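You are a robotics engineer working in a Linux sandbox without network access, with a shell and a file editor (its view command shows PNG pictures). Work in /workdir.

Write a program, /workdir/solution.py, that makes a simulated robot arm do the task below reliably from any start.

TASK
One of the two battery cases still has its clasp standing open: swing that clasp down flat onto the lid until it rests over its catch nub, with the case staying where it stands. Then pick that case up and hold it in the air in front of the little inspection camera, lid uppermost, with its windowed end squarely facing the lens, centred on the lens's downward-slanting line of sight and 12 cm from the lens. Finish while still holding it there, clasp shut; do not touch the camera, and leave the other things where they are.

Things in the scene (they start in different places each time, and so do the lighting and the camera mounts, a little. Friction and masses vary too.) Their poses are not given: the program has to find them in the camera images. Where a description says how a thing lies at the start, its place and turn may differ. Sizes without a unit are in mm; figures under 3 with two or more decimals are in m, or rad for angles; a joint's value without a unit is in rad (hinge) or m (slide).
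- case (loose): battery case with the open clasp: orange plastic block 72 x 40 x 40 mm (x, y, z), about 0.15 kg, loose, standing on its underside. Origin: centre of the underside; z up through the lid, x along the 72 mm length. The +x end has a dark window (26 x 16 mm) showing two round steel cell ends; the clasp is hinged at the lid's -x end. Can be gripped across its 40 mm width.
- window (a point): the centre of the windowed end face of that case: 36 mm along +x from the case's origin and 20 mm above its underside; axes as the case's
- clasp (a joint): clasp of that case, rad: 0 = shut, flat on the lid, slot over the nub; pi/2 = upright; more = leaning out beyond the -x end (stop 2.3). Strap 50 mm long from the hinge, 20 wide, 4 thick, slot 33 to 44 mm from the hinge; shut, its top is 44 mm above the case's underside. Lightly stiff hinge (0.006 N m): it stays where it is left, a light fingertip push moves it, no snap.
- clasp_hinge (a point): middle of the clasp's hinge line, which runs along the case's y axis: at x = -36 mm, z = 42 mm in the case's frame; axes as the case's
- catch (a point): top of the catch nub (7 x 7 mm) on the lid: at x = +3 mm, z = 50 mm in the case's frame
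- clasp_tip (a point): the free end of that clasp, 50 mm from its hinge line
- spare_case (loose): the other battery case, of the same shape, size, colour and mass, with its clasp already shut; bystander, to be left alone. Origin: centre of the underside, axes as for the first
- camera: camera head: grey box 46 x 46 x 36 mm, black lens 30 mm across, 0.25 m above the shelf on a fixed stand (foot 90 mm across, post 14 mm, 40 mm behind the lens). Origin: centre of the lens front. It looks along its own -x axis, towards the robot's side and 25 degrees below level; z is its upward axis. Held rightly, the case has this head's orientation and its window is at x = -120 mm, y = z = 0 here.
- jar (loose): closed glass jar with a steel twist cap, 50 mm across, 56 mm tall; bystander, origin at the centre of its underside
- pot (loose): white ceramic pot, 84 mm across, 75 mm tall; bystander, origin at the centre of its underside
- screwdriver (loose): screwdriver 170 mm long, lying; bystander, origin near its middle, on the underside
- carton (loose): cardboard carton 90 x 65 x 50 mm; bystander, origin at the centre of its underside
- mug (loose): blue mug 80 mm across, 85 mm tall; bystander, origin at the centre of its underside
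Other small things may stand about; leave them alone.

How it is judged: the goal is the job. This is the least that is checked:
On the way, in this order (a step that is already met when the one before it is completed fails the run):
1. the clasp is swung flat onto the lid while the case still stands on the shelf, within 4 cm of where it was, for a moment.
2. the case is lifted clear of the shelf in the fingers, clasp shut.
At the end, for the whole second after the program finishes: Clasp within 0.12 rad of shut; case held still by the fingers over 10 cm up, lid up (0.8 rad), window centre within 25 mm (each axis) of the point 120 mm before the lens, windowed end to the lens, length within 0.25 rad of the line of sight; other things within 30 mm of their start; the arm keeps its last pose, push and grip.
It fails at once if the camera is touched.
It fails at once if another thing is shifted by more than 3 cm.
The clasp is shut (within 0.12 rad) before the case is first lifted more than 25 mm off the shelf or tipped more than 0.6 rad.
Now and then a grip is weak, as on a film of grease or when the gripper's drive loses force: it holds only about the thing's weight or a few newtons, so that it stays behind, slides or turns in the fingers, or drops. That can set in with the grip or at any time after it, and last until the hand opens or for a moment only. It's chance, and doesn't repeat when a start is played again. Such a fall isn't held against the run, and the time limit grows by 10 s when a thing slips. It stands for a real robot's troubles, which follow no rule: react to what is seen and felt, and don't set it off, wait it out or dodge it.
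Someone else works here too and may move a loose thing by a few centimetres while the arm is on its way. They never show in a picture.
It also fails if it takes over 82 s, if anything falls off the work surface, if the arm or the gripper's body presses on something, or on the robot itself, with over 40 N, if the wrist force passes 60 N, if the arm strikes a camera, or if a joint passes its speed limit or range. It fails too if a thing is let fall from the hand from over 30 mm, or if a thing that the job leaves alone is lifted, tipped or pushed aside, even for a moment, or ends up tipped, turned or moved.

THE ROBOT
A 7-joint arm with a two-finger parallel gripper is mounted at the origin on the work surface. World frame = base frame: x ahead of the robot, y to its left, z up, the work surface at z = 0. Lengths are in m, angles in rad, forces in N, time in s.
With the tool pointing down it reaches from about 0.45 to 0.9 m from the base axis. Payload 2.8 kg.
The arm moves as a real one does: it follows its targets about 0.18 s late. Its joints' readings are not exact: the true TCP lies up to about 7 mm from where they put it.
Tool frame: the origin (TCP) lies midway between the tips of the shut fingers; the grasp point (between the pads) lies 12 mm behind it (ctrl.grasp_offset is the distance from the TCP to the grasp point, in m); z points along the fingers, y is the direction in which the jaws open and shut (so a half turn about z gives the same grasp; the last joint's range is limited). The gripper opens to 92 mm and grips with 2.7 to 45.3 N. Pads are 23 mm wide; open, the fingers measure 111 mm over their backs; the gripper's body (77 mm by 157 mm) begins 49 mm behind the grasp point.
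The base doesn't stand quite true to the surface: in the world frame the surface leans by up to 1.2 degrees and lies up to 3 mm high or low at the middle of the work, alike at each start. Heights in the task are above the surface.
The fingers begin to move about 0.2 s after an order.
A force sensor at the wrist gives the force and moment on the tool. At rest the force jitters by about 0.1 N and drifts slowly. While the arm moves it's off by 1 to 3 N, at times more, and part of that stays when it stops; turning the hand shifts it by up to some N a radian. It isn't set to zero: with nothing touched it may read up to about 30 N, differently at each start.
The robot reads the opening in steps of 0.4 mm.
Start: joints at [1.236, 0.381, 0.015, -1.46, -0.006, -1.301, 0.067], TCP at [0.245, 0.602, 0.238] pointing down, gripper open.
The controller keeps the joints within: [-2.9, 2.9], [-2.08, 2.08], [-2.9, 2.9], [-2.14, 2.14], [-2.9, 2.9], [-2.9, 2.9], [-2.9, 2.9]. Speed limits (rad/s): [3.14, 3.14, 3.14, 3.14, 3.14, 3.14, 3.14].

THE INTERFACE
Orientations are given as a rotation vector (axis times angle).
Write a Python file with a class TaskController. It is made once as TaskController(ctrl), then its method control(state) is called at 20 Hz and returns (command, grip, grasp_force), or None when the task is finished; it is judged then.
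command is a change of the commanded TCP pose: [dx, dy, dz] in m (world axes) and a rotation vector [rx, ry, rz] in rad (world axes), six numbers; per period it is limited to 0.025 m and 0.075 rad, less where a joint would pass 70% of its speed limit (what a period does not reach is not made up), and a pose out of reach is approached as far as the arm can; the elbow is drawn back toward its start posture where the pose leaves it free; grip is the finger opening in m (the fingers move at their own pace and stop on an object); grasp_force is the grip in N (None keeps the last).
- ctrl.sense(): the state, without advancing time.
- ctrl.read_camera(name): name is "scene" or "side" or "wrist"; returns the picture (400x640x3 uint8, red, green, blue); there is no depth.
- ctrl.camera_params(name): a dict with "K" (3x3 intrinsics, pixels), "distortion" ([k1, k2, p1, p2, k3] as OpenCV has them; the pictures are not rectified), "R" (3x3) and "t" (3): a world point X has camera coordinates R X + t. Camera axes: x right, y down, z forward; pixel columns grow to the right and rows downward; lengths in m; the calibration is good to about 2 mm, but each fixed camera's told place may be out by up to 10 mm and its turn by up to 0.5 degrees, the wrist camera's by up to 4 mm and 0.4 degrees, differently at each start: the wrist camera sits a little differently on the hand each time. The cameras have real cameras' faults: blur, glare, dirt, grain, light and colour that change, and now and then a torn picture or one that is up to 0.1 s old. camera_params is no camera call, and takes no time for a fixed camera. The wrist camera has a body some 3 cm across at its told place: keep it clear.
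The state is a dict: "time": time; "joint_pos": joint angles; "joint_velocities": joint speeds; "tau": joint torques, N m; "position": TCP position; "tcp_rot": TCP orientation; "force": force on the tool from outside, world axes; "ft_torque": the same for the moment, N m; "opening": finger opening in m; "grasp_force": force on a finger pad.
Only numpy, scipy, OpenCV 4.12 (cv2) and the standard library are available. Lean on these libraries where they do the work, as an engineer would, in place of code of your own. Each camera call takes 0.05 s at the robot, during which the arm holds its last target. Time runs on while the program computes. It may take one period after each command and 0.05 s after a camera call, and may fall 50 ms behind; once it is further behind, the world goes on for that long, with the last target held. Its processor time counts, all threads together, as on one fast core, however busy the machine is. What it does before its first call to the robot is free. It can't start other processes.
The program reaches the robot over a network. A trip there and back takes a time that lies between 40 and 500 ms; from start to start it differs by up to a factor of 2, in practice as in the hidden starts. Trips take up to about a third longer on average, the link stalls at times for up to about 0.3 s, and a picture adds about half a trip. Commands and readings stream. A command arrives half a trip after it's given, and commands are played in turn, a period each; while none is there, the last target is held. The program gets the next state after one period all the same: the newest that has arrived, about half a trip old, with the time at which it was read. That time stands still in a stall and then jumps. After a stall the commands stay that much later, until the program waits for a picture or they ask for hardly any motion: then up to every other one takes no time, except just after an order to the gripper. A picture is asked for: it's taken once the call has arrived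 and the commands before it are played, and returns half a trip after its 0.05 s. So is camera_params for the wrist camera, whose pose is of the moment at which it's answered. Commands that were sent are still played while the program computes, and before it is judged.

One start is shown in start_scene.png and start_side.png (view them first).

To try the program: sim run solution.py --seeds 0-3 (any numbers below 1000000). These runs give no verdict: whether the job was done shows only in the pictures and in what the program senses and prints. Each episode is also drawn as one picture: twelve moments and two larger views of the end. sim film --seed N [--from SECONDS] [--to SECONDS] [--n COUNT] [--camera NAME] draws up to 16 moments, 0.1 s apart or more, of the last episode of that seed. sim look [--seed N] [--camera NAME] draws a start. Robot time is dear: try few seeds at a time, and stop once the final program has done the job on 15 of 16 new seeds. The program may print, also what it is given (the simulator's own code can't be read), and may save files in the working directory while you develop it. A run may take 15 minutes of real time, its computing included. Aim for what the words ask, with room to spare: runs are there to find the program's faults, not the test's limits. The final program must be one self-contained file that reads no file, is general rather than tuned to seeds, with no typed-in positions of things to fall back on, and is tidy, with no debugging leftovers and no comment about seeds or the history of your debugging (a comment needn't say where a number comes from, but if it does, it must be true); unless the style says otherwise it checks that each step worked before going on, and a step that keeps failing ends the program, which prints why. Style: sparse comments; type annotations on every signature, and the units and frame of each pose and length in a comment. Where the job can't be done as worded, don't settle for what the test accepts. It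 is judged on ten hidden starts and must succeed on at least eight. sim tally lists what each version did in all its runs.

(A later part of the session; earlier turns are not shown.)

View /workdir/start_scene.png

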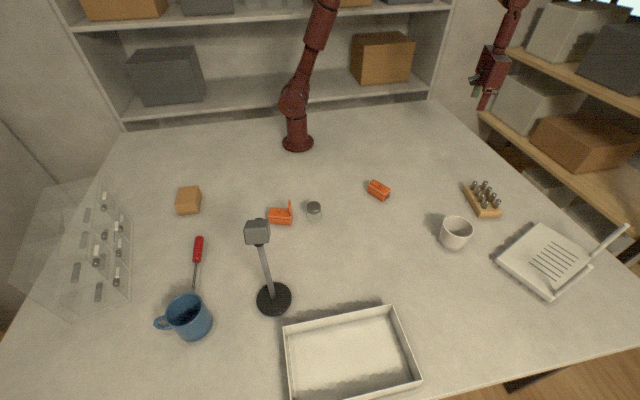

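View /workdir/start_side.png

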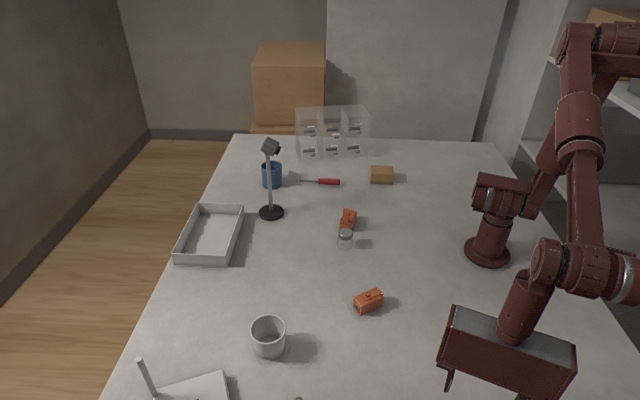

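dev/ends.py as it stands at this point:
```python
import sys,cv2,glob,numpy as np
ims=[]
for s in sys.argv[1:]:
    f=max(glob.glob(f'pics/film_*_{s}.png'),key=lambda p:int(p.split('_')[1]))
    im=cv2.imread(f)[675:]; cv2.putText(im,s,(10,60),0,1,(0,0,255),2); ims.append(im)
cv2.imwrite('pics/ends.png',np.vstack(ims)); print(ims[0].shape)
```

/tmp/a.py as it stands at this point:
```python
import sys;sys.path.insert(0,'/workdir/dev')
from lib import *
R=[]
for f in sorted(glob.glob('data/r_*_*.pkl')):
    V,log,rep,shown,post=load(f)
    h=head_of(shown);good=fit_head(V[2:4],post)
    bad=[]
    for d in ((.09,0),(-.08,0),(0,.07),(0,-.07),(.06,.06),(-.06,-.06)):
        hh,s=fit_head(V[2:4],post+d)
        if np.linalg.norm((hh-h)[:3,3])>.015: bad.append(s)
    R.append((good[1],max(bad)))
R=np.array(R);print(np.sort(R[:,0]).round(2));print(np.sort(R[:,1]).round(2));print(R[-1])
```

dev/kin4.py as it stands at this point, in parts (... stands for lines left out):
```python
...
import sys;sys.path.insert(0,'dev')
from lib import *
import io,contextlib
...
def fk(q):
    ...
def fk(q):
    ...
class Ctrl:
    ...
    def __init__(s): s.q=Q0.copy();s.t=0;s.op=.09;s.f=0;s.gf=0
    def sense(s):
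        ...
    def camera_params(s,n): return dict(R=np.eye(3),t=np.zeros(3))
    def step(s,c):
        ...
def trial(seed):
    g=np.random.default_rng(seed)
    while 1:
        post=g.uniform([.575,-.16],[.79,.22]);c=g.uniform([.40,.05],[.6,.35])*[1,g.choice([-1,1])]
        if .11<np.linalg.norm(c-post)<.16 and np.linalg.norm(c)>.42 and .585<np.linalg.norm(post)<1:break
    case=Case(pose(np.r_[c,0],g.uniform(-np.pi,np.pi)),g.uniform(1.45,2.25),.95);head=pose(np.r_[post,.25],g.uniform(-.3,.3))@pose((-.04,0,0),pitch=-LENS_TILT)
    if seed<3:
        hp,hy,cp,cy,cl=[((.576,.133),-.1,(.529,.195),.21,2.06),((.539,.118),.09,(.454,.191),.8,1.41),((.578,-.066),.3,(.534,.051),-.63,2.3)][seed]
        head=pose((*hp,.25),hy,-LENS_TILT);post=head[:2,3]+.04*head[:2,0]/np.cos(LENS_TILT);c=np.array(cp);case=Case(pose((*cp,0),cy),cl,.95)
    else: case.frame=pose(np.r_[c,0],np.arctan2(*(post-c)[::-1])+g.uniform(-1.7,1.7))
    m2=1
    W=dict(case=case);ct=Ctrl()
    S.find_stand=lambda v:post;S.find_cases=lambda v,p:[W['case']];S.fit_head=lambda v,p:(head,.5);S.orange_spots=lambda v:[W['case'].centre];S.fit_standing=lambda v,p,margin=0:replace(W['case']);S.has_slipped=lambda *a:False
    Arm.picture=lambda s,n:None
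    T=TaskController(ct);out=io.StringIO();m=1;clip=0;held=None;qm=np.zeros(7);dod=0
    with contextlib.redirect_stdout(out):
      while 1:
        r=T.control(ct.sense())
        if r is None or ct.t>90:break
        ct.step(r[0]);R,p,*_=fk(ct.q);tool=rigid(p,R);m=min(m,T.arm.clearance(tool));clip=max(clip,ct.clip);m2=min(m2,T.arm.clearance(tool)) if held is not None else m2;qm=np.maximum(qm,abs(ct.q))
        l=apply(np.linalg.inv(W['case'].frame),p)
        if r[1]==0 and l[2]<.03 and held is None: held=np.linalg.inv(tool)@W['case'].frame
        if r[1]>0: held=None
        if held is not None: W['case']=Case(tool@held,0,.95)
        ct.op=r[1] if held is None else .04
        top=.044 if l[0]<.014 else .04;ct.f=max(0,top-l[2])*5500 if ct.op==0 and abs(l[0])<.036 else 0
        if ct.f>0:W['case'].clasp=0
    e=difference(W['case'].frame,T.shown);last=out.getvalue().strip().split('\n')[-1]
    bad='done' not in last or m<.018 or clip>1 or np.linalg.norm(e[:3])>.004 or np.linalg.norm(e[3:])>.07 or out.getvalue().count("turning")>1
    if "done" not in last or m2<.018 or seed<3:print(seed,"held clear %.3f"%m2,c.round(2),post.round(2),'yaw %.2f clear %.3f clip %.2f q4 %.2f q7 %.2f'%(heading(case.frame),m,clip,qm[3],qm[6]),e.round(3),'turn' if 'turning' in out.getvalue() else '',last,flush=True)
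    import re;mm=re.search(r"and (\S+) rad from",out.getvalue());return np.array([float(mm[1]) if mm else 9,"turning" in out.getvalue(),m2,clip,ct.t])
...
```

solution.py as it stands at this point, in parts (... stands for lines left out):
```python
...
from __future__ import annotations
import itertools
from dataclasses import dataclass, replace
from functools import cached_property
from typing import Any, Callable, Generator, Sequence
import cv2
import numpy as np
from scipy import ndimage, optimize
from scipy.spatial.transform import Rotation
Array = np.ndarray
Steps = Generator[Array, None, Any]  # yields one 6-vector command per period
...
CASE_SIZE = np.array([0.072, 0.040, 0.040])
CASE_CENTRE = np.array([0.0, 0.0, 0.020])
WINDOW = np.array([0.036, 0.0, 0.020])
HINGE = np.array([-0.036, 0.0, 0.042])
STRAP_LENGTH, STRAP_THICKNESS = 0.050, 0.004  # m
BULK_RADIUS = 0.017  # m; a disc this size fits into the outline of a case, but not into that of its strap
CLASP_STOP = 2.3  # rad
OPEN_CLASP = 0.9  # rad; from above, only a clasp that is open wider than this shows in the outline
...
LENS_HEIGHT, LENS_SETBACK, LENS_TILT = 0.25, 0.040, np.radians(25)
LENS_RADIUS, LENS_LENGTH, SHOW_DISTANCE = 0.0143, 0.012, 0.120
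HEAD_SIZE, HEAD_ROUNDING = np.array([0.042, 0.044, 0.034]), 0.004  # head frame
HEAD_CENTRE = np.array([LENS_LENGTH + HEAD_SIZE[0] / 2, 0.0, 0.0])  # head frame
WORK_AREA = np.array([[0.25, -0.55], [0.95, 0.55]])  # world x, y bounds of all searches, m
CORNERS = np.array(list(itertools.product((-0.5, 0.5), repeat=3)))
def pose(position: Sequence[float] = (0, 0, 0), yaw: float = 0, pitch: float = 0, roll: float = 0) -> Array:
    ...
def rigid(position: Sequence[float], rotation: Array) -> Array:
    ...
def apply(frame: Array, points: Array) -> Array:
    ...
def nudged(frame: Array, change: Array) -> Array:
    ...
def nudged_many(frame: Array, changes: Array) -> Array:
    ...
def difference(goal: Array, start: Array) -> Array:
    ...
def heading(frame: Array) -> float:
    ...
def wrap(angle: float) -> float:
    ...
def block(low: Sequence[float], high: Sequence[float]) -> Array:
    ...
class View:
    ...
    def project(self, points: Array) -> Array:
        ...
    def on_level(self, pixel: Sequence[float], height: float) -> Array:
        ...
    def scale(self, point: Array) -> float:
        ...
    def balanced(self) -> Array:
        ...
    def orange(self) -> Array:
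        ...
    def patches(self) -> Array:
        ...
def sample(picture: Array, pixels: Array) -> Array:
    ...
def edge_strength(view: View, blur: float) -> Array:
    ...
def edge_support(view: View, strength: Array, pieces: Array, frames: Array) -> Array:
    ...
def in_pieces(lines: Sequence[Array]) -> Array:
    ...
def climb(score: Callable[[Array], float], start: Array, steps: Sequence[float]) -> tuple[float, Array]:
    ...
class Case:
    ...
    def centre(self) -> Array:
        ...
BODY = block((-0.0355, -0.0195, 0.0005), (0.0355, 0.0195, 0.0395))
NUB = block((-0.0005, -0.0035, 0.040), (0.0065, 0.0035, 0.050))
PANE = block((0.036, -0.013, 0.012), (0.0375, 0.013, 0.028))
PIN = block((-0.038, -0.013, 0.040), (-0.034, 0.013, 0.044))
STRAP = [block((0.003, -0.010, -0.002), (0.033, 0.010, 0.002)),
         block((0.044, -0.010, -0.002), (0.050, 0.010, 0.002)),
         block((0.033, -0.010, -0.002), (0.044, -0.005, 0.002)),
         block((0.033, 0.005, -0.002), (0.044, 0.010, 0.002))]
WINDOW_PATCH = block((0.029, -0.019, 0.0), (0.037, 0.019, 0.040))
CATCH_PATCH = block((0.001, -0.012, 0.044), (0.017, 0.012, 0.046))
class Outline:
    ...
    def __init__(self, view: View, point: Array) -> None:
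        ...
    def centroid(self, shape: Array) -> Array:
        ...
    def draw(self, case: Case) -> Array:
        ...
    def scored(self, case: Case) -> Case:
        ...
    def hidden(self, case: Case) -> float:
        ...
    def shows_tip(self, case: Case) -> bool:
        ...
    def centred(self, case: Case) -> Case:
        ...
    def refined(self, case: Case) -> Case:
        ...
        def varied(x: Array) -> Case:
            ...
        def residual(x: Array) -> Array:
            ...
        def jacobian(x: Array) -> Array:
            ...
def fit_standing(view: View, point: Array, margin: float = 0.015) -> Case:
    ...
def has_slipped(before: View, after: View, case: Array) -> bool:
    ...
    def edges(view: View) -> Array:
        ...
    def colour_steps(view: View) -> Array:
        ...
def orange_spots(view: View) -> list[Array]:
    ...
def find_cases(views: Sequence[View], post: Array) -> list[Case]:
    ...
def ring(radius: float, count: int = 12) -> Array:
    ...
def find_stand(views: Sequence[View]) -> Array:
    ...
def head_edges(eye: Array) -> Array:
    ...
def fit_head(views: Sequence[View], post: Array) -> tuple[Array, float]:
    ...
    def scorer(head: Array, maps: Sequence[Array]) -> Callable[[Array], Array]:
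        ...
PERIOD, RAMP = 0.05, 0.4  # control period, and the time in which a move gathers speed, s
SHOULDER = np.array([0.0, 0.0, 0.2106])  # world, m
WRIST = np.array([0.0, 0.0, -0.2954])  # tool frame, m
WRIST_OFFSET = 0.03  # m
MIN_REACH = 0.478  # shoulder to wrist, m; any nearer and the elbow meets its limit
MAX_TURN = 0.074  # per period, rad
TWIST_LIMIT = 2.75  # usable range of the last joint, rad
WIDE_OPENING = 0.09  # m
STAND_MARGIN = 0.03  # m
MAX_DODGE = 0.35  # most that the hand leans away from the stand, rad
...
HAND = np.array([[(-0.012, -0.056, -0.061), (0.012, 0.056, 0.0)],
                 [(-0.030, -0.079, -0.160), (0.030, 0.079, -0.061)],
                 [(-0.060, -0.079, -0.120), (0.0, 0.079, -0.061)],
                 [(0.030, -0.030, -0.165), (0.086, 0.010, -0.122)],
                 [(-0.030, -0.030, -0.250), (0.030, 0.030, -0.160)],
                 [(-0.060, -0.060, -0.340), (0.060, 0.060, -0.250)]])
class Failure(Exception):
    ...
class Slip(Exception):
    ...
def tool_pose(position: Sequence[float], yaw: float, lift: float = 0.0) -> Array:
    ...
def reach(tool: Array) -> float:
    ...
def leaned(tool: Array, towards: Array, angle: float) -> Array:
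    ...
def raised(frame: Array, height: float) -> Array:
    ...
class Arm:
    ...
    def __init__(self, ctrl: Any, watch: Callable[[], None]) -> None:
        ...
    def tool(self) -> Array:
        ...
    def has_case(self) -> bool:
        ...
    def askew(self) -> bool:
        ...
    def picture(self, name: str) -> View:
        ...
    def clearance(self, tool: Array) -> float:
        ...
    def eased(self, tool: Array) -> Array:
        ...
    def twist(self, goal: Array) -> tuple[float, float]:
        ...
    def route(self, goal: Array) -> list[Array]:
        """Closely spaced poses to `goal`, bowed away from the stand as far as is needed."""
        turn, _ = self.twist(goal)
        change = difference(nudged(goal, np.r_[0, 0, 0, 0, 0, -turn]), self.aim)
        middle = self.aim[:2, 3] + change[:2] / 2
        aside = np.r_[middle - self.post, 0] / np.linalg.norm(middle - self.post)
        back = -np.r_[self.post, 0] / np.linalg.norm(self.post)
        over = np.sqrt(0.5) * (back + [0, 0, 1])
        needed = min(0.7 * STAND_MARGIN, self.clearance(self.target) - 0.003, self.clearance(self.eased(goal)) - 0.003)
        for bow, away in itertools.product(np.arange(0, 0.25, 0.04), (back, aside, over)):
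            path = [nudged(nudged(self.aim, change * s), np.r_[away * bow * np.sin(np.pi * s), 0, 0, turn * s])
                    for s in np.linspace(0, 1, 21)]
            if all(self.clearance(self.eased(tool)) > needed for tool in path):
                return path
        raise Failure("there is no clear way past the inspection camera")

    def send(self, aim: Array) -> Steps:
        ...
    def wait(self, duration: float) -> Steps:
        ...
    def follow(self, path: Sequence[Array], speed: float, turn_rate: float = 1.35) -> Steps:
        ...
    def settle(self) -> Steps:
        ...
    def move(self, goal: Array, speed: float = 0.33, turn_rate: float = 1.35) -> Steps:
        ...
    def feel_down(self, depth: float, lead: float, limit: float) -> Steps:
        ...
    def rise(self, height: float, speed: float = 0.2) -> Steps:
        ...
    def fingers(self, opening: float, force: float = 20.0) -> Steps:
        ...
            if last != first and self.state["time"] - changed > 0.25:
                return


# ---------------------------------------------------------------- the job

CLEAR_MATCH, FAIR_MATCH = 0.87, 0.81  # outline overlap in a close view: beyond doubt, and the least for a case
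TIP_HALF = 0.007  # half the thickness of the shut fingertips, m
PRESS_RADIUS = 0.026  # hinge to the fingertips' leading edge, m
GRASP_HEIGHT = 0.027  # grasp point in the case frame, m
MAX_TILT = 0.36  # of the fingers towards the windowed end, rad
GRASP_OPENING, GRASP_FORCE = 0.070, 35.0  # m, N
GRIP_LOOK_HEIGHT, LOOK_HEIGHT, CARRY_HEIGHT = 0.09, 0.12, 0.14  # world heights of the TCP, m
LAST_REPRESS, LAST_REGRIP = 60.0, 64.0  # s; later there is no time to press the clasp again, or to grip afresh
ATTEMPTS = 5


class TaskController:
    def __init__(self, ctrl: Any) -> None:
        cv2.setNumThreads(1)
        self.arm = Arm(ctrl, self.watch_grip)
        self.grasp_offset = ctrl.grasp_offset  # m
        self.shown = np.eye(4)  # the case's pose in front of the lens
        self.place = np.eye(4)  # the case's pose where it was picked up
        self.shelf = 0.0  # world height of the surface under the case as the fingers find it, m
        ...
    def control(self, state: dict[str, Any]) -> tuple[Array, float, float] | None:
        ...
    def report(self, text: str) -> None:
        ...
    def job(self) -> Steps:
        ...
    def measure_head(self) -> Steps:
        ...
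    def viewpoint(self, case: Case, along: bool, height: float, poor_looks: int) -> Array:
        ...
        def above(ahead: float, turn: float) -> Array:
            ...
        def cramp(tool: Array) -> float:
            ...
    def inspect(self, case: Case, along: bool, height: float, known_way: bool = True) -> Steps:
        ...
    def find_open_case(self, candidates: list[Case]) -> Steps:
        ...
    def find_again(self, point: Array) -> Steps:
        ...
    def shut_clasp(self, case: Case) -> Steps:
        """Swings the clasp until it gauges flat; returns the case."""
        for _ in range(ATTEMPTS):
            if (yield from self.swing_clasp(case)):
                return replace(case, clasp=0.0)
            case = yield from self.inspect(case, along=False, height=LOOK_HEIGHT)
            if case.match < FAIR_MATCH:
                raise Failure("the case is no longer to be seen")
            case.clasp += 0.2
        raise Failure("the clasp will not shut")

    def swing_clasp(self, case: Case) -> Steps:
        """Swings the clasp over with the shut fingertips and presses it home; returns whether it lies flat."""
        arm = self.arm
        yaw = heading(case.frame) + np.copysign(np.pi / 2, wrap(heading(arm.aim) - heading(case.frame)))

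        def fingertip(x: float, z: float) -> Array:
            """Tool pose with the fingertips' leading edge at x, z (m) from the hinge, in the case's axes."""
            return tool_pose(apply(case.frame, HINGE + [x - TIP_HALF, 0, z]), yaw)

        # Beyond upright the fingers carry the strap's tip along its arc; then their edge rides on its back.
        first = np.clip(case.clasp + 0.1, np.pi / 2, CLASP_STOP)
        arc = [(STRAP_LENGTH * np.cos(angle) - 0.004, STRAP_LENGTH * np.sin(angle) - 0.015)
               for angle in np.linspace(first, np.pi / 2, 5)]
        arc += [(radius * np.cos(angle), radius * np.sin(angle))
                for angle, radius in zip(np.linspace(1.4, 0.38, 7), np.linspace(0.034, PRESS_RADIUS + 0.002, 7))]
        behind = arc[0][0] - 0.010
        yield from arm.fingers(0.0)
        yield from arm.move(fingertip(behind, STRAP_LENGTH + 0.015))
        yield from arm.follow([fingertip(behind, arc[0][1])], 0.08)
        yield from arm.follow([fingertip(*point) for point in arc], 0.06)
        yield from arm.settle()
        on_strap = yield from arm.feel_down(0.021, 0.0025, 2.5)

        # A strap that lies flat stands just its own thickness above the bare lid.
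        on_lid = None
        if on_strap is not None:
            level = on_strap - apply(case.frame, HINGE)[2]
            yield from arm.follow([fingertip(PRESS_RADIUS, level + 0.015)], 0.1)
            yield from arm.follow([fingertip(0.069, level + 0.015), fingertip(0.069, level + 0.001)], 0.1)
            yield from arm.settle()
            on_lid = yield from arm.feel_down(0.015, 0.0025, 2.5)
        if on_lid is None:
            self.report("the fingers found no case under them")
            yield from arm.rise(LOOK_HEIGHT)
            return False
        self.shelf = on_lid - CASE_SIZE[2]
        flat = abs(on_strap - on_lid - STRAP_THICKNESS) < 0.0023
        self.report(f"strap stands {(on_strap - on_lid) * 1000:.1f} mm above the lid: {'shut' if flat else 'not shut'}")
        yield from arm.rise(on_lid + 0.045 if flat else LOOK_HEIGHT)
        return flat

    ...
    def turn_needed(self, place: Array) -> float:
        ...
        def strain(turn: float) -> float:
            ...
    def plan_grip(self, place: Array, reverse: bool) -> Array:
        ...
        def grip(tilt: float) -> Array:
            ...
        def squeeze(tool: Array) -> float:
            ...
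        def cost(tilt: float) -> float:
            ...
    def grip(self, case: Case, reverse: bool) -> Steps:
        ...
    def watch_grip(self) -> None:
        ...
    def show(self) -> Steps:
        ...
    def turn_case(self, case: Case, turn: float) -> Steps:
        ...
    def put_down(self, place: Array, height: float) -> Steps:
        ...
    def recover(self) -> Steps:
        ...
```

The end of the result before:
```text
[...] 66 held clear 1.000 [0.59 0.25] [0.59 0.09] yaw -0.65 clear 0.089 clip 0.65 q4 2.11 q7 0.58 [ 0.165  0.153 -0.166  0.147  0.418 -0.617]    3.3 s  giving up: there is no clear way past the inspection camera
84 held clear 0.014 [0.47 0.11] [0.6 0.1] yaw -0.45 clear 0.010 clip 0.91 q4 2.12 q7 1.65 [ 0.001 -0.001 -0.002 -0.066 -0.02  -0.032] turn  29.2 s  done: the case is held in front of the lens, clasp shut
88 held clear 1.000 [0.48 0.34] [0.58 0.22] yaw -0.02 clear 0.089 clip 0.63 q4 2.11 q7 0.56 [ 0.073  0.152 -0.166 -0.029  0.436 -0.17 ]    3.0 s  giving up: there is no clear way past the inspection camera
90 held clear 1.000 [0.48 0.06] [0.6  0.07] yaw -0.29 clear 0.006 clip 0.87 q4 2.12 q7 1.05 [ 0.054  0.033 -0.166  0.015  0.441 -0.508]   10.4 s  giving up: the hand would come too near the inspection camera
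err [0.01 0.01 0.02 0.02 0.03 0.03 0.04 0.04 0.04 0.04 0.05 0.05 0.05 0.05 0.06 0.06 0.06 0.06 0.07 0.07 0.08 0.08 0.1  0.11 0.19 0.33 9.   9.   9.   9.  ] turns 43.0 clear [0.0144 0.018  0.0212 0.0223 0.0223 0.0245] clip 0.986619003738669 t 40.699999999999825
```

```bash
cd /workdir && python - <<'E'
s=open('solution.py').read()
a=s[s.index('        middle = self.aim[:2, 3] + change[:2] / 2'):s.index('        needed = min(0.7')]
b='''        middle, end = (np.r_[self.aim[:2, 3] + share * change[:2] - self.post, 0] for share in (0.5, 1))
        back = -np.r_[self.post, 0] / np.linalg.norm(self.post)
        sides = back, middle / np.linalg.norm(middle), np.sqrt(0.5) * (back + end / np.linalg.norm(end))
'''
s=s.replace(a,b).replace("(back, aside, over)):","sides):")
open('solution.py','w').write(s)
E
export OMP_NUM_THREADS=1 OPENBLAS_NUM_THREADS=1; python dev/kin4.py 100 | cut -c1-230; python dev/kin2.py 120 | cut -c1-230; python dev/kin.py 80; awk 'length>120' solution.py; sed -n '/def route/,/def send/p' solution.py
```

```text
0 held clear 0.029 [0.53 0.2 ] [0.62 0.13] yaw 0.21 clear 0.024 clip 0.96 q4 2.12 q7 1.32 [-0.     0.004  0.     0.213  0.027  0.14 ]   21.3 s  done: the case is held in front of the lens, clasp shut
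1 held clear 0.029 [0.45 0.19] [0.58 0.12] yaw 0.80 clear 0.020 clip 0.99 q4 2.14 q7 1.93 [-0.001 -0.     0.    -0.01   0.037  0.   ]   21.8 s  done: the case is held in front of the lens, clasp shut
2 held clear 0.029 [0.53 0.05] [ 0.62 -0.05] yaw -0.63 clear 0.029 clip 0.91 q4 2.11 q7 0.94 [ 0.001  0.    -0.002  0.003  0.001  0.001] turn  29.3 s  done: the case is held in front of the lens, clasp shut
11 held clear 0.029 [ 0.52 -0.06] [0.6  0.03] yaw 2.34 clear 0.024 clip 0.97 q4 2.14 q7 2.66 [-0.002  0.001 -0.     0.04   0.163  0.033]   26.0 s  giving up: with this grip the arm cannot hold the case squarely to the lens
18 held clear 0.025 [0.43 0.16] [0.58 0.19] yaw -0.20 clear 0.017 clip 0.93 q4 2.12 q7 0.93 [ 0.023 -0.022 -0.154  0.043  0.428 -0.227] turn  17.5 s  giving up: there is no clear way past the inspection camera
48 held clear 0.018 [0.44 0.2 ] [0.59 0.14] yaw -0.50 clear 0.018 clip 0.91 q4 2.12 q7 1.72 [ 0.     0.    -0.002  0.01   0.03   0.003] turn  28.1 s  done: the case is held in front of the lens, clasp shut
65 held clear 0.030 [0.47 0.12] [0.59 0.04] yaw -1.85 clear 0.024 clip 0.96 q4 2.13 q7 2.58 [-0.005 -0.002 -0.    -0.162  0.314 -0.014]   25.4 s  giving up: with this grip the arm cannot hold the case squarely to the lens
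84 held clear 0.014 [0.47 0.11] [0.6 0.1] yaw -0.45 clear 0.010 clip 0.91 q4 2.12 q7 1.65 [ 0.001 -0.001 -0.002 -0.066 -0.02  -0.032] turn  29.2 s  done: the case is held in front of the lens, clasp shut
90 held clear 1.000 [0.48 0.06] [0.6  0.07] yaw -0.29 clear 0.006 clip 0.87 q4 2.12 q7 1.05 [ 0.054  0.033 -0.166  0.015  0.441 -0.508]   10.4 s  giving up: the hand would come too near the inspection camera
err [0.01 0.01 0.01 0.02 0.02 0.03 0.03 0.03 0.04 0.04 0.04 0.04 0.05 0.05 0.05 0.05 0.06 0.06 0.06 0.06 0.07 0.07 0.08 0.08 0.1  0.11 0.19 0.33 9.   9.  ] turns 43.0 clear [0.0144 0.018  0.0223 0.0223 0.0245 0.0245] clip 0.986619
9 [0.5  0.05] [0.62 0.13] yaw -1.78 clear 0.010 clip 0.88 q4 2.13 q7 1.90 [-0.    -0.     0.001  0.    -0.    -0.   ]   21.6 s  done: the case is held in front of the lens, clasp shut
11 [0.45 0.06] [0.59 0.07] yaw 0.35 clear 0.008 clip 0.88 q4 2.13 q7 1.53 [ 0.027 -0.029 -0.154 -0.053  0.427  0.445] turn  17.9 s  giving up: there is no clear way past the inspection camera
15 [0.47 0.19] [0.61 0.11] yaw 2.99 clear 0.013 clip 0.91 q4 2.11 q7 0.95 [ 0.032  0.109 -0.166 -0.614 -0.017  2.724]    5.6 s  giving up: the hand would come too near the inspection camera
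45 [ 0.5  -0.11] [ 0.66 -0.15] yaw 3.09 clear 0.009 clip 0.91 q4 2.10 q7 2.33 [ 0.001  0.    -0.002  0.     0.     0.   ] turn  33.3 s  done: the case is held in front of the lens, clasp shut
103 [ 0.53 -0.12] [0.63 0.01] yaw -2.33 clear 0.011 clip 0.90 q4 2.12 q7 2.17 [-0.     0.     0.001  0.     0.     0.   ]   22.7 s  done: the case is held in front of the lens, clasp shut
err [0.   0.   0.   0.   0.   0.   0.01 0.01 0.01 0.01 0.01 0.02 0.02 0.02 0.02 0.02 0.02 0.03 0.03 0.03 0.04 0.04 0.04 0.05 0.05 0.06 0.06 0.07 9.   9.  ] turns 33.0 clear [0.0075 0.0094 0.0102 0.0108 0.013  0.015 ] clip 0.982704
[0.245  0.6019 0.2383]
5 [0.45 0.17] [0.64 0.15] yaw -2.68 clear 0.030 clip 0.89 q4 2.13 q7 1.95 [ 0.001 -0.001 -0.002 -0.065 -0.013 -0.032] turn  33.2 s  done: the case is held in front of the lens, clasp shut
[ 1 15]
    def route(self, goal: Array) -> list[Array]:
        """Closely spaced poses to `goal`, bowed away from the stand as far as is needed."""
        turn, _ = self.twist(goal)
        change = difference(nudged(goal, np.r_[0, 0, 0, 0, 0, -turn]), self.aim)
        middle, end = (np.r_[self.aim[:2, 3] + share * change[:2] - self.post, 0] for share in (0.5, 1))
        back = -np.r_[self.post, 0] / np.linalg.norm(self.post)
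        sides = back, middle / np.linalg.norm(middle), np.sqrt(0.5) * (back + end / np.linalg.norm(end))
        needed = min(0.7 * STAND_MARGIN, self.clearance(self.target) - 0.003, self.clearance(self.eased(goal)) - 0.003)
        for bow, away in itertools.product(np.arange(0, 0.25, 0.04), sides):
            path = [nudged(nudged(self.aim, change * s), np.r_[away * bow * np.sin(np.pi * s), 0, 0, turn * s])
                    for s in np.linspace(0, 1, 21)]
            if all(self.clearance(self.eased(tool)) > needed for tool in path):
                return path
        raise Failure("there is no clear way past the inspection camera")

    def send(self, aim: Array) -> Steps:
```

```bash
cd /workdir && python - <<'E'
s=open('solution.py').read()
a='''        sides = back, middle / np.linalg.norm(middle), np.sqrt(0.5) * (back + end / np.linalg.norm(end))
'''
b='''        sides = [back, middle / np.linalg.norm(middle)]
        sides += [np.sqrt(0.5) * (back + other) for other in (end / np.linalg.norm(end), [0, 0, 1])]
'''
assert a in s; open('solution.py','w').write(s.replace(a,b))
E
export OMP_NUM_THREADS=1 OPENBLAS_NUM_THREADS=1; python dev/kin4.py 100 | grep -c giving; python dev/kin2.py 120 | grep -c giving; python dev/kin3.py 100 | grep -c giving; unset OMP_NUM_THREADS OPENBLAS_NUM_THREADS; awk 'length>120' solution.py; md5sum solution.py; sim run solution.py --seeds 32,38,39,40 && python dev/ends.py 32 38 39 40
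```

View /workdir/pics/ends.png

```text
3
1
15
682e77d8beb914f1c03c08508052dc82  solution.py
seed 32: ran (43.68 s, 1.47 s of it while the program computed)
  peaks (forces smoothed over 0.04 s; joint_speed as a share of its limit): {'wrist_N': 12.92, 'joint_speed': 0.5}
  printed:
      5.9 s  lens at [0.576 0.133 0.25 ], yaw -0.10, edge support 0.59
      9.3 s  case at [ 0.527  0.195 -0.002], yaw 0.19, clasp 2.07, match 0.93
     21.6 s  strap stands 2.4 mm above the lid: shut
     27.1 s  case at [0.529 0.195 0.001], yaw 0.21, clasp 0.00, match 0.94
     42.2 s  by the arm's readings the window is 1 mm and 0.00 rad from its place
     42.2 s  done: the case is held in front of the lens, clasp shut
seed 38: ran (35.57 s, 1.2 s of it while the program computed)
  peaks (forces smoothed over 0.04 s; joint_speed as a share of its limit): {'wrist_N': 10.71, 'joint_speed': 0.41}; upsets: ['case was moved 34 mm at 2.9 s']
  printed:
      5.6 s  lens at [ 0.62  -0.     0.252], yaw 0.09, edge support 0.55
      8.1 s  case at [0.44  0.003 0.001], yaw -1.86, clasp 1.89, match 0.92
     17.4 s  strap stands 2.9 mm above the lid: shut
     20.9 s  case at [0.442 0.006 0.002], yaw -1.86, clasp 0.00, match 0.93
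     34.1 s  by the arm's readings the window is 1 mm and 0.02 rad from its place
     34.1 s  done: the case is held in front of the lens, clasp shut
seed 39: ran (41.36 s, 1.03 s of it while the program computed)
  peaks (forces smoothed over 0.04 s; joint_speed as a share of its limit): {'wrist_N': 8.64, 'joint_speed': 0.4}
  printed:
      6.2 s  lens at [0.594 0.078 0.25 ], yaw -0.11, edge support 0.54
     11.3 s  case at [ 0.588  0.273 -0.005], yaw 0.02, clasp 1.50, match 0.92
     21.7 s  strap stands 3.7 mm above the lid: shut
     27.0 s  case at [ 0.588  0.27  -0.002], yaw 0.03, clasp 0.00, match 0.95
     40.0 s  by the arm's readings the window is 1 mm and 0.00 rad from its place
     40.0 s  done: the case is held in front of the lens, clasp shut
seed 40: ran (43.22 s, 1.36 s of it while the program computed)
  peaks (forces smoothed over 0.04 s; joint_speed as a share of its limit): {'wrist_N': 11.62, 'joint_speed': 0.42}
  printed:
      5.5 s  lens at [0.713 0.069 0.244], yaw -0.24, edge support 0.49
      8.1 s  case at [ 0.413  0.273 -0.004], yaw -0.07, clasp 1.32, match 0.92
     17.2 s  strap stands 3.7 mm above the lid: shut
     20.8 s  case at [ 0.414  0.277 -0.004], yaw -0.05, clasp 0.00, match 0.94
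     25.4 s  slip: the grip is down to 6.7 N
     30.7 s  case at [ 0.413  0.28  -0.005], yaw -0.05, clasp 0.00, match 0.94
     41.8 s  by the arm's readings the window is 1 mm and 0.00 rad from its place
     41.8 s  done: the case is held in front of the lens, clasp shut
seed 32 drawn, picture: /workdir/pics/film_56_32.png
seed 38 drawn, picture: /workdir/pics/film_56_38.png
seed 39 drawn, picture: /workdir/pics/film_56_39.png
seed 40 drawn, picture: /workdir/pics/film_56_40.png
4 run
(450, 1200, 3)
```

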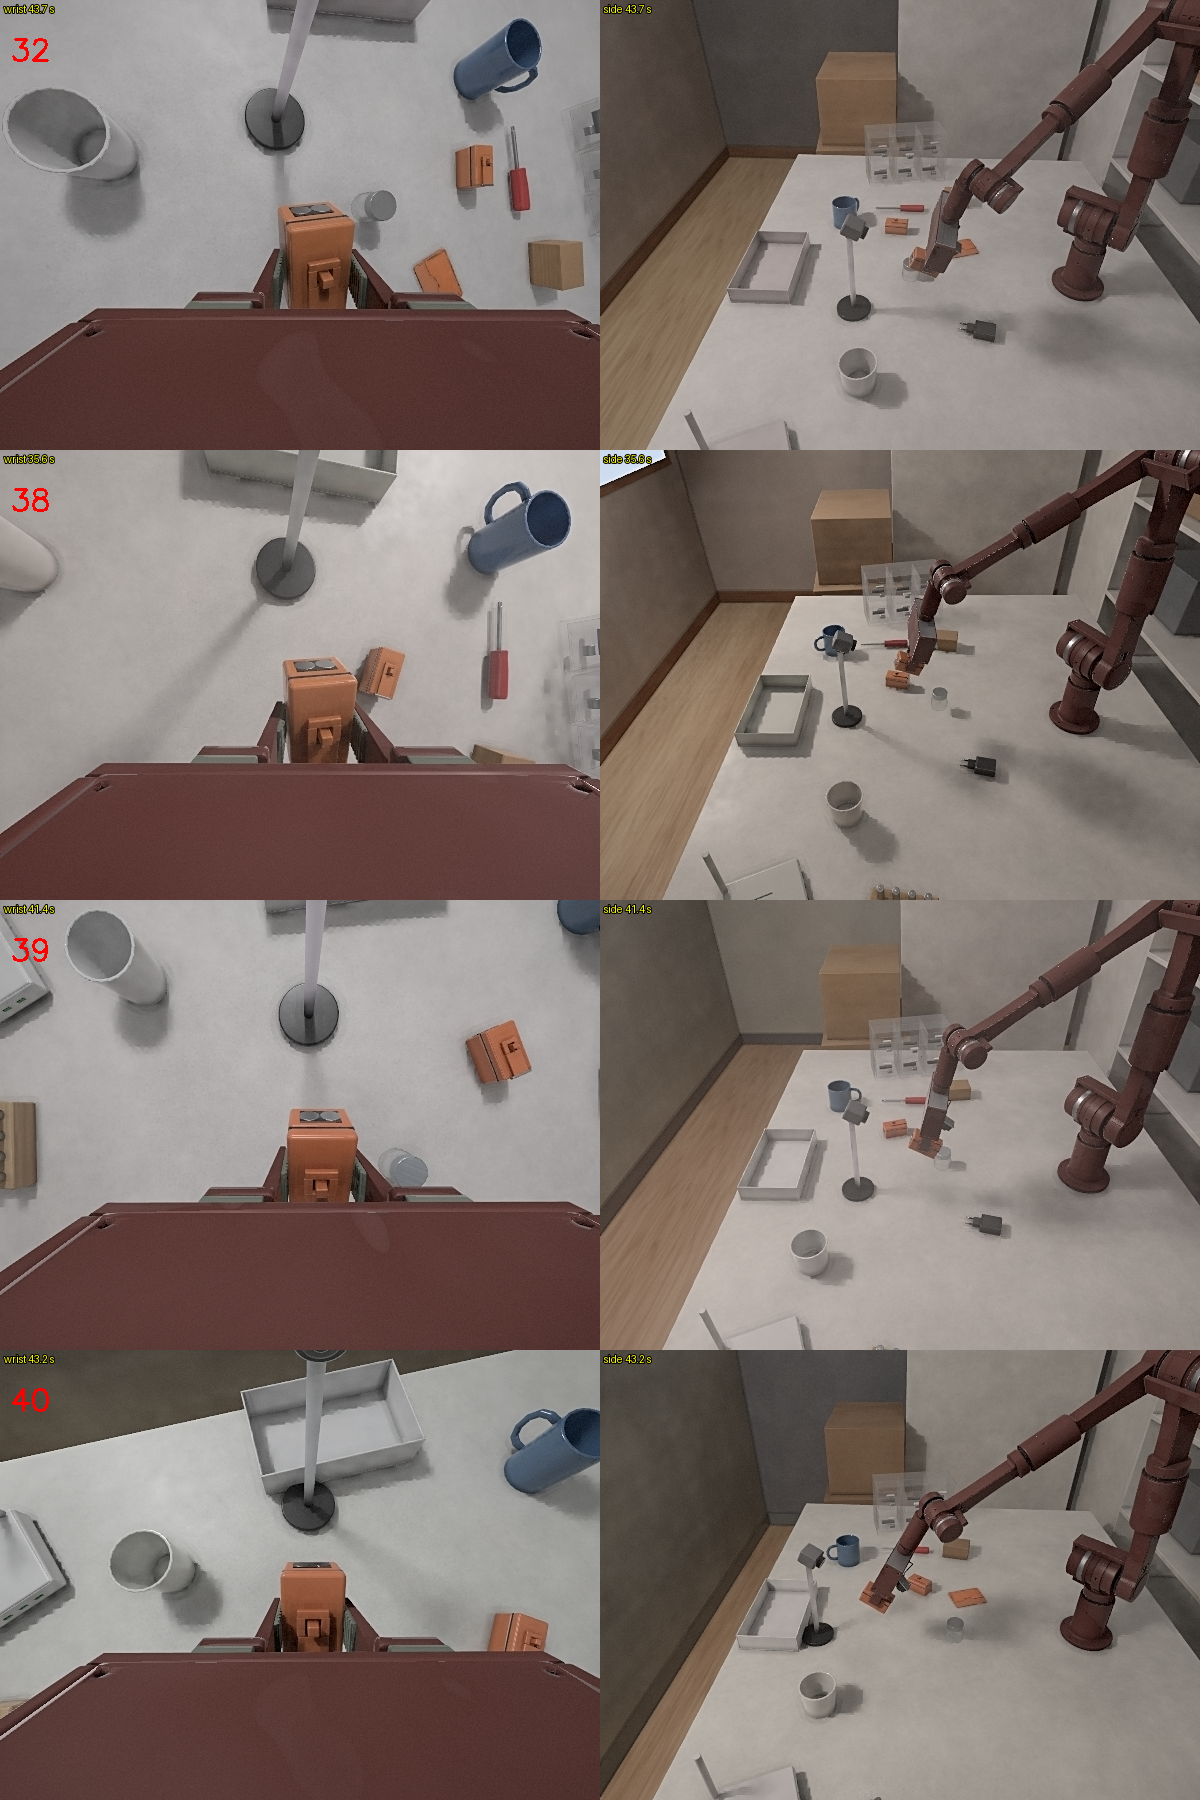

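```bash
cd /workdir && sim run solution.py --seeds 41-44 && python dev/ends.py 41 42 43 44
```

View /workdir/pics/ends.png

```text
seed 41: ran (10.29 s, 0.6 s of it while the program computed)
  peaks (forces smoothed over 0.04 s; joint_speed as a share of its limit): {'wrist_N': 1.83, 'joint_speed': 0.4}; upsets: ['case was moved 15 mm at 2.7 s']
  printed:
      5.8 s  lens at [0.667 0.15  0.25 ], yaw 0.21, edge support 0.53
      7.9 s  case at [ 0.597  0.187 -0.003], yaw 2.57, clasp 1.70, match 0.90
      8.8 s  giving up: the hand would come too near the inspection camera
seed 42: ran (37.26 s, 0.87 s of it while the program computed)
  peaks (forces smoothed over 0.04 s; joint_speed as a share of its limit): {'wrist_N': 12.89, 'joint_speed': 0.42}
  printed:
      5.4 s  lens at [0.594 0.06  0.251], yaw 0.14, edge support 0.44
     10.6 s  case at [ 0.504 -0.128  0.003], yaw 0.26, clasp 2.30, match 0.91
     21.2 s  strap stands 3.8 mm above the lid: shut
     25.0 s  case at [ 0.501 -0.127  0.002], yaw 0.25, clasp 0.00, match 0.94
     35.8 s  by the arm's readings the window is 1 mm and 0.00 rad from its place
     35.8 s  done: the case is held in front of the lens, clasp shut
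seed 43: ran (40.23 s, 1.61 s of it while the program computed)
  peaks (forces smoothed over 0.04 s; joint_speed as a share of its limit): {'wrist_N': 11.45, 'joint_speed': 0.52}
  printed:
      6.8 s  lens at [ 0.709 -0.111  0.254], yaw 0.24, edge support 0.53
      9.6 s  case at [ 0.46  -0.217 -0.001], yaw -2.88, clasp 1.56, match 0.92
     20.5 s  strap stands 4.0 mm above the lid: shut
     24.3 s  case at [ 0.457 -0.215  0.003], yaw -2.88, clasp 0.00, match 0.95
     38.8 s  by the arm's readings the window is 1 mm and 0.00 rad from its place
     38.8 s  done: the case is held in front of the lens, clasp shut
seed 44: ran (41.74 s, 1.21 s of it while the program computed)
  peaks (forces smoothed over 0.04 s; joint_speed as a share of its limit): {'wrist_N': 8.33, 'joint_speed': 0.42}
  printed:
      6.3 s  lens at [ 0.612 -0.005  0.253], yaw 0.33, edge support 0.56
     11.0 s  case at [ 0.584 -0.201  0.005], yaw 1.65, clasp 2.12, match 0.89
     23.2 s  strap stands 4.6 mm above the lid: shut
     27.5 s  case at [ 0.583 -0.203  0.009], yaw 1.64, clasp 0.00, match 0.93
     40.2 s  by the arm's readings the window is 1 mm and 0.00 rad from its place
     40.2 s  done: the case is held in front of the lens, clasp shut
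seed 41 drawn, picture: /workdir/pics/film_60_41.png
seed 42 drawn, picture: /workdir/pics/film_60_42.png
seed 43 drawn, picture: /workdir/pics/film_60_43.png
seed 44 drawn, picture: /workdir/pics/film_60_44.png
4 run
(450, 1200, 3)
```

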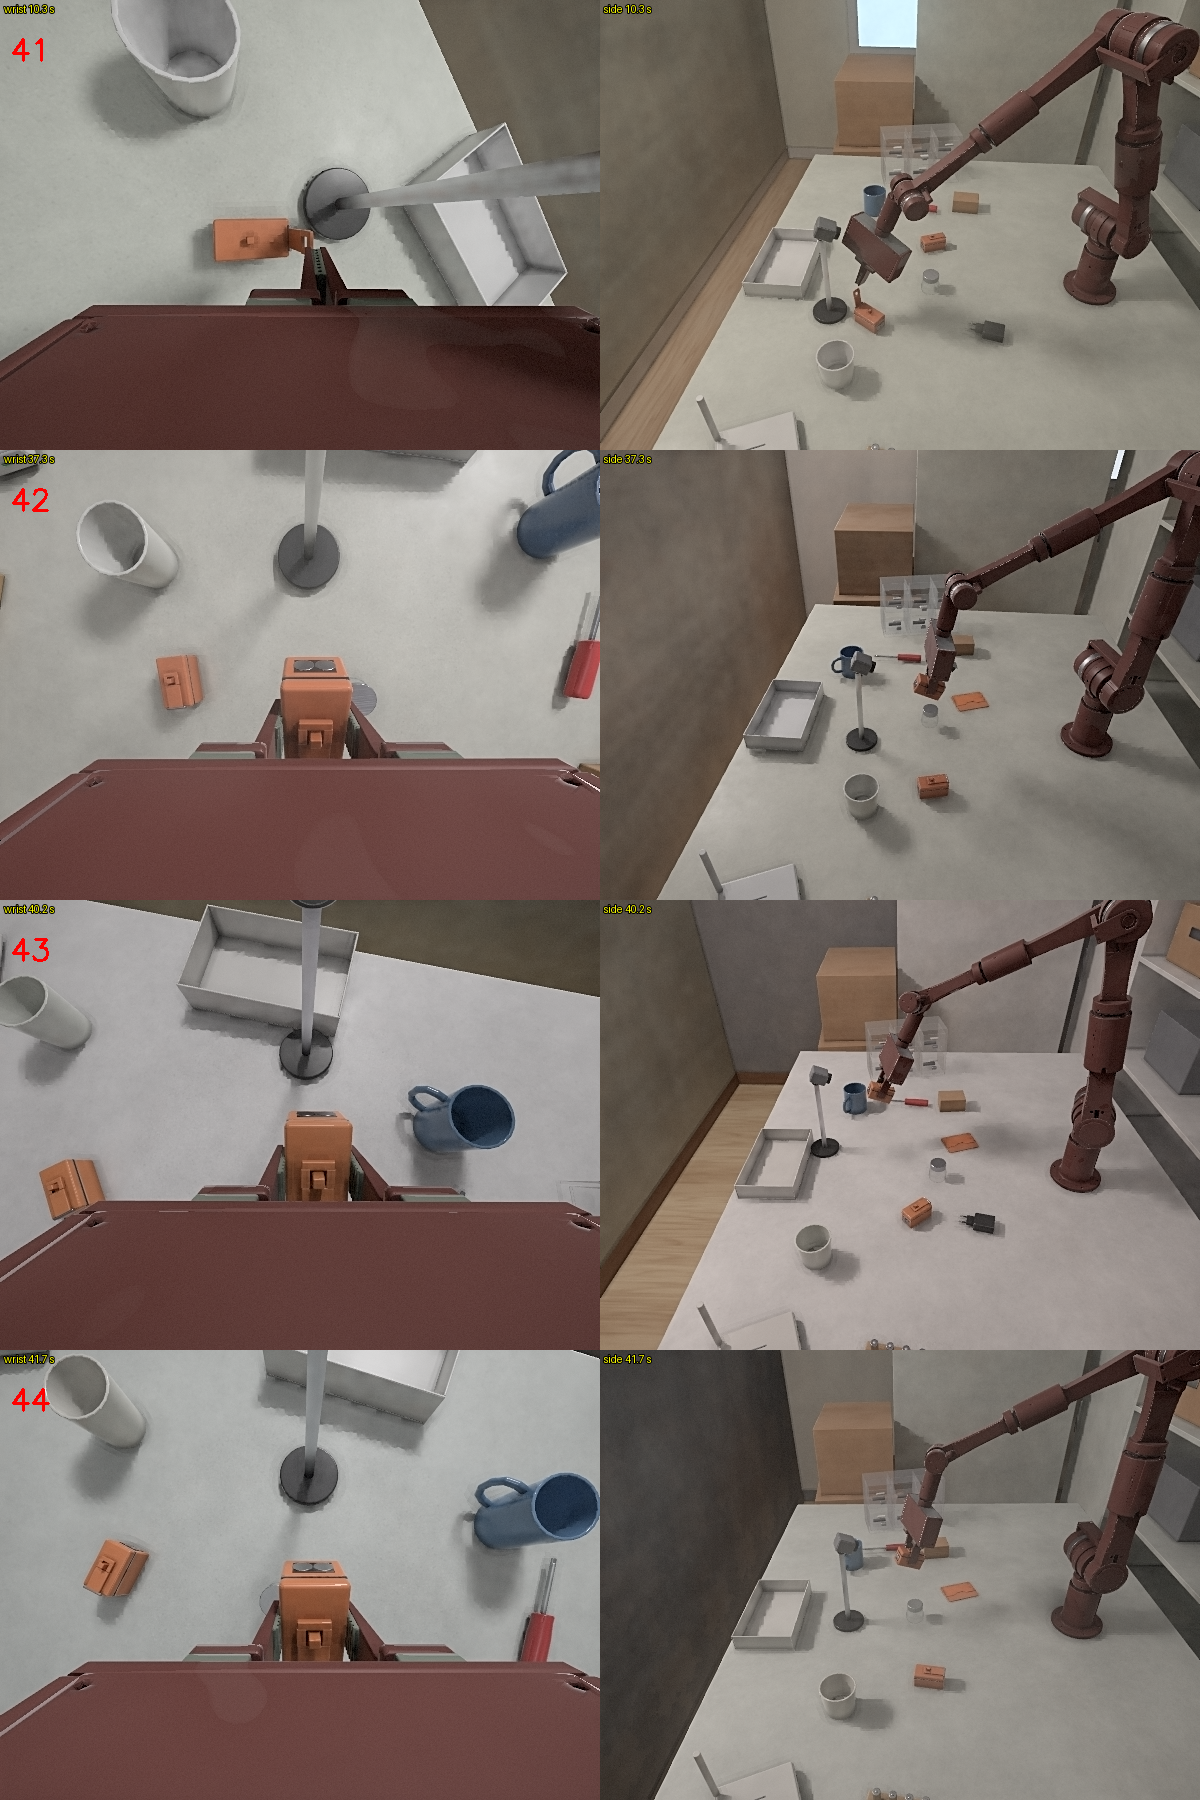

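```bash
cd /workdir && cp solution.py dev/v_682e.py && python - <<'E'
s=open('solution.py').read()
def rep(a,b):
    global s
    assert s.count(a)==1,(s.count(a),a); s=s.replace(a,b)
rep('''TIP_HALF = 0.007  # half the thickness of the shut fingertips, m
''','''TIP_HALF = np.array([0.0115, 0.007])  # half the size of the shut fingertips along the tool's x and y, m
''')
rep('''PRESS_RADIUS = 0.026  # hinge to the fingertips' leading edge, m
''','''ON_STRAP, ON_LID = 0.026, 0.069  # hinge to the fingertips' leading edge where they feel for strap and lid, m
''')
rep('''class TaskController:
''','''def fingertip(case: Case, x: float, z: float, turn: float) -> Array:
    """Upright tool, turned by `turn` (rad) from the case, its tips' leading edge at x, z from the hinge (case frame, m)."""
    ahead = TIP_HALF @ np.abs([np.cos(turn), np.sin(turn)])
    return tool_pose(apply(case.frame, HINGE + [x - ahead, 0, z]), heading(case.frame) + turn)


class TaskController:
''')
rep('''            if (yield from self.swing_clasp(case)):
''','''            yield from self.swing_clasp(case)
            if (yield from self.press_clasp(case)):
''')
a=s[s.index('    def swing_clasp('):s.index('        if on_lid is None:')]
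b='''    def turning_cost(self, tool: Array) -> float:
        turn, twist = self.arm.twist(tool)
        return 0.05 * abs(turn) + 10 * max(0.0, abs(twist) - TWIST_LIMIT)

    def swing_clasp(self, case: Case) -> Steps:
        """Swings the clasp most of the way over with the shut fingertips."""
        arm = self.arm
        # Beyond upright the fingers carry the strap's tip along its arc; then their edge rides on its back.
        first = np.clip(case.clasp + 0.1, np.pi / 2, CLASP_STOP)
        arc = [(STRAP_LENGTH * np.cos(angle) - 0.004, STRAP_LENGTH * np.sin(angle) - 0.015)
               for angle in np.linspace(first, np.pi / 2, 5)]
        arc += [(radius * np.cos(angle), radius * np.sin(angle))
                for angle, radius in zip(np.linspace(1.4, 0.38, 7), np.linspace(0.034, ON_STRAP + 0.002, 7))]
        above, behind = ((arc[0][0] - 0.010, z) for z in (STRAP_LENGTH + 0.015, arc[0][1]))

        def cost(turn: float) -> float:
            """The hand's wide side lies along the case, unless the stand is in its way."""
            tools = [fingertip(case, *point, turn) for point in (above, behind, arc[4], arc[-1])]
            cramp = max(0.0, 0.022 - min(arm.clearance(arm.eased(tool)) for tool in tools))
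            return 100 * cramp + 0.3 * (abs(np.cos(turn)) > 0.1) + self.turning_cost(tools[0])

        turn = min(np.arange(-8, 8) * np.pi / 8, key=cost)
        yield from arm.fingers(0.0)
        yield from arm.move(fingertip(case, *above, turn))
        yield from arm.follow([fingertip(case, *behind, turn)], 0.08)
        yield from arm.follow([fingertip(case, *point, turn) for point in arc], 0.06)

    def press_clasp(self, case: Case) -> Steps:
        """Presses the swung clasp home; returns whether it lies flat, just its own thickness above the bare lid."""
        arm = self.arm
        turn = min((-np.pi / 2, np.pi / 2), key=lambda turn: self.turning_cost(fingertip(case, ON_STRAP, 0, turn)))
        # Both touches are made with the same lean of the hand, so that their heights compare.
        leaning = max((arm.eased(fingertip(case, x, 0.01, turn)) for x in (ON_STRAP, ON_LID)), key=lambda t: t[2, 2])

        def over(x: float, z: float) -> Array:
            return rigid(fingertip(case, x, z, turn)[:3, 3], leaning[:3, :3])

        if abs(wrap(heading(arm.aim) - heading(case.frame) - turn)) > 0.1:
            yield from arm.follow([raised(arm.aim, 0.04)], 0.1)
            yield from arm.move(over(ON_STRAP, 0.05))
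        yield from arm.follow([over(ON_STRAP, 0.0104)], 0.08)
        yield from arm.settle()
        on_strap, on_lid = (yield from arm.feel_down(0.021, 0.0025, 2.5)), None
        if on_strap is not None:
            level = on_strap - apply(case.frame, HINGE)[2]
            yield from arm.follow([over(ON_STRAP, level + 0.015)], 0.1)
            yield from arm.follow([over(ON_LID, level + 0.015), over(ON_LID, level + 0.001)], 0.1)
            yield from arm.settle()
            on_lid = yield from arm.feel_down(0.015, 0.0025, 2.5)
'''
s=s.replace(a,b)
rep('''        self.shelf = on_lid - CASE_SIZE[2]
''','''        self.shelf = on_lid - TIP_HALF @ np.abs(leaning[2, :2]) - CASE_SIZE[2]
''')
rep('''    """Upright tool, turned by `turn` (rad) from the case, its tips' leading edge at x, z from the hinge (case frame, m)."""''',
'''    """Tool turned by `turn` (rad) from a case, its tips' leading edge at x, z (m, case axes) from the hinge."""''')
open('solution.py','w').write(s)
E
awk 'length>120' solution.py
sed -i 's/if seed<3:/if seed<4:/; s/-.63,2.3)\]\[seed\]/-.63,2.3),((.667,.15),.21,(.597,.187),2.57,1.7)][seed]/; s/or seed<3:print/or seed<4:print/' dev/kin4.py
export OMP_NUM_THREADS=1 OPENBLAS_NUM_THREADS=1; python dev/kin4.py 100 | cut -c1-220; python dev/kin3.py 100 | cut -c1-320
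```

```text
0 held clear 0.029 [0.53 0.2 ] [0.62 0.13] yaw 0.21 clear 0.026 clip 0.91 q4 2.12 q7 1.32 [-0.002  0.003  0.003  0.213  0.027  0.14 ]   21.8 s  done: the case is held in front of the lens, clasp shut
1 held clear 0.029 [0.45 0.19] [0.58 0.12] yaw 0.80 clear 0.020 clip 0.99 q4 2.14 q7 1.93 [-0.001 -0.     0.    -0.01   0.037  0.   ]   22.2 s  done: the case is held in front of the lens, clasp shut
2 held clear 0.029 [0.53 0.05] [ 0.62 -0.05] yaw -0.63 clear 0.029 clip 0.95 q4 2.11 q7 0.94 [-0.    -0.     0.     0.001  0.     0.   ] turn  30.0 s  done: the case is held in front of the lens, clasp shut
3 held clear 1.000 [0.6  0.19] [0.71 0.16] yaw 2.57 clear 0.010 clip 0.84 q4 1.91 q7 0.55 [ 0.06   0.065 -0.166 -0.546  0.1    2.314]    5.3 s  giving up: the hand would come too near the inspection camera
11 held clear 0.029 [ 0.52 -0.06] [0.6  0.03] yaw 2.34 clear 0.024 clip 0.97 q4 2.14 q7 2.66 [-0.002  0.001 -0.     0.04   0.163  0.033]   26.4 s  giving up: with this grip the arm cannot hold the case squarely to the le
48 held clear 0.018 [0.44 0.2 ] [0.59 0.14] yaw -0.50 clear 0.018 clip 0.91 q4 2.12 q7 1.72 [ 0.     0.    -0.002  0.01   0.031  0.003] turn  28.6 s  done: the case is held in front of the lens, clasp shut
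65 held clear 0.030 [0.47 0.12] [0.59 0.04] yaw -1.85 clear 0.024 clip 0.96 q4 2.13 q7 2.58 [-0.005 -0.002 -0.    -0.162  0.314 -0.014]   25.8 s  giving up: with this grip the arm cannot hold the case squarely to the len
84 held clear 0.014 [0.47 0.11] [0.6 0.1] yaw -0.45 clear 0.011 clip 0.94 q4 2.13 q7 1.65 [ 0.001 -0.001 -0.001 -0.067 -0.02  -0.032] turn  29.7 s  done: the case is held in front of the lens, clasp shut
90 held clear 1.000 [0.48 0.06] [0.6  0.07] yaw -0.29 clear 0.006 clip 0.87 q4 2.12 q7 1.08 [ 0.054  0.033 -0.166  0.015  0.441 -0.508]   10.9 s  giving up: the hand would come too near the inspection camera
err [0.   0.01 0.01 0.01 0.02 0.02 0.03 0.03 0.04 0.04 0.04 0.04 0.04 0.05 0.05 0.05 0.06 0.06 0.06 0.06 0.07 0.08 0.08 0.08 0.1  0.11 0.19 0.33 9.   9.  ] turns 43.0 clear [0.0144 0.0179 0.0211 0.0221 0.0225 0.0244] cli
14 [ 0.5  -0.09] [ 0.66 -0.08] yaw 3.11 clear 0.006 clip 0.92 q4 2.11 q7 2.68 [ 0.001 -0.    -0.002  0.     0.    -0.   ] turn  37.2 s  done: the case is held in front of the lens, clasp shut
24 [ 0.56 -0.2 ] [ 0.63 -0.08] yaw -1.83 clear 0.006 clip 0.85 q4 2.08 q7 0.54 [ 0.098 -0.085 -0.166  0.38   0.354 -1.984]    5.6 s  giving up: the hand would come too near the inspection camera
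50 [0.6  0.06] [0.62 0.17] yaw -1.89 clear 0.013 clip 0.89 q4 2.06 q7 0.57 [ 0.146 -0.122 -0.166  0.417  0.278 -1.782]    5.0 s  giving up: the hand would come too near the inspection camera
32 [ 0.47 -0.16] [ 0.59 -0.1 ] yaw -2.85 clear 0.006 clip 0.91 q4 2.11 q7 1.19 [ 0.048 -0.039 -0.166  0.63   0.125 -2.881]    7.0 s  giving up: the hand would come too near the inspection camera
54 [0.59 0.27] [0.67 0.2 ] yaw 2.89 clear 0.015 clip 0.96 q4 1.97 q7 0.73 [ 0.085  0.121 -0.166 -0.59  -0.002  2.572]    5.5 s  giving up: the hand would come too near the inspection camera
46 [0.56 0.2 ] [0.59 0.08] yaw 1.56 clear 0.006 clip 0.96 q4 2.11 q7 0.87 [ 0.135  0.124 -0.166 -0.34   0.343  1.535]    5.9 s  giving up: the hand would come too near the inspection camera
60 [0.45 0.16] [0.58 0.12] yaw 2.42 clear 0.005 clip 0.81 q4 2.12 q7 0.58 [ 0.031  0.09  -0.166 -0.518  0.113  2.096]    6.8 s  giving up: the hand would come too near the inspection camera
74 [0.59 0.21] [0.71 0.19] yaw 2.85 clear 0.013 clip 0.90 q4 1.89 q7 0.79 [ 0.049 -0.007 -0.166 -0.64   0.155  2.964]    5.3 s  giving up: the hand would come too near the inspection camera
err [0.   0.   0.   0.   0.   0.01 0.01 0.01 0.01 0.02 0.02 0.02 0.02 0.02 0.04 0.04 0.05 0.05 0.05 0.06 0.06 0.07 0.08 9.   9.   9.   9.   9.   9.   9.  ] turns 36.0 clear [0.0055 0.0055 0.0056 0.006  0.006  0.0069] clip 0.9865509054870166 t 41.749999999999766
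```

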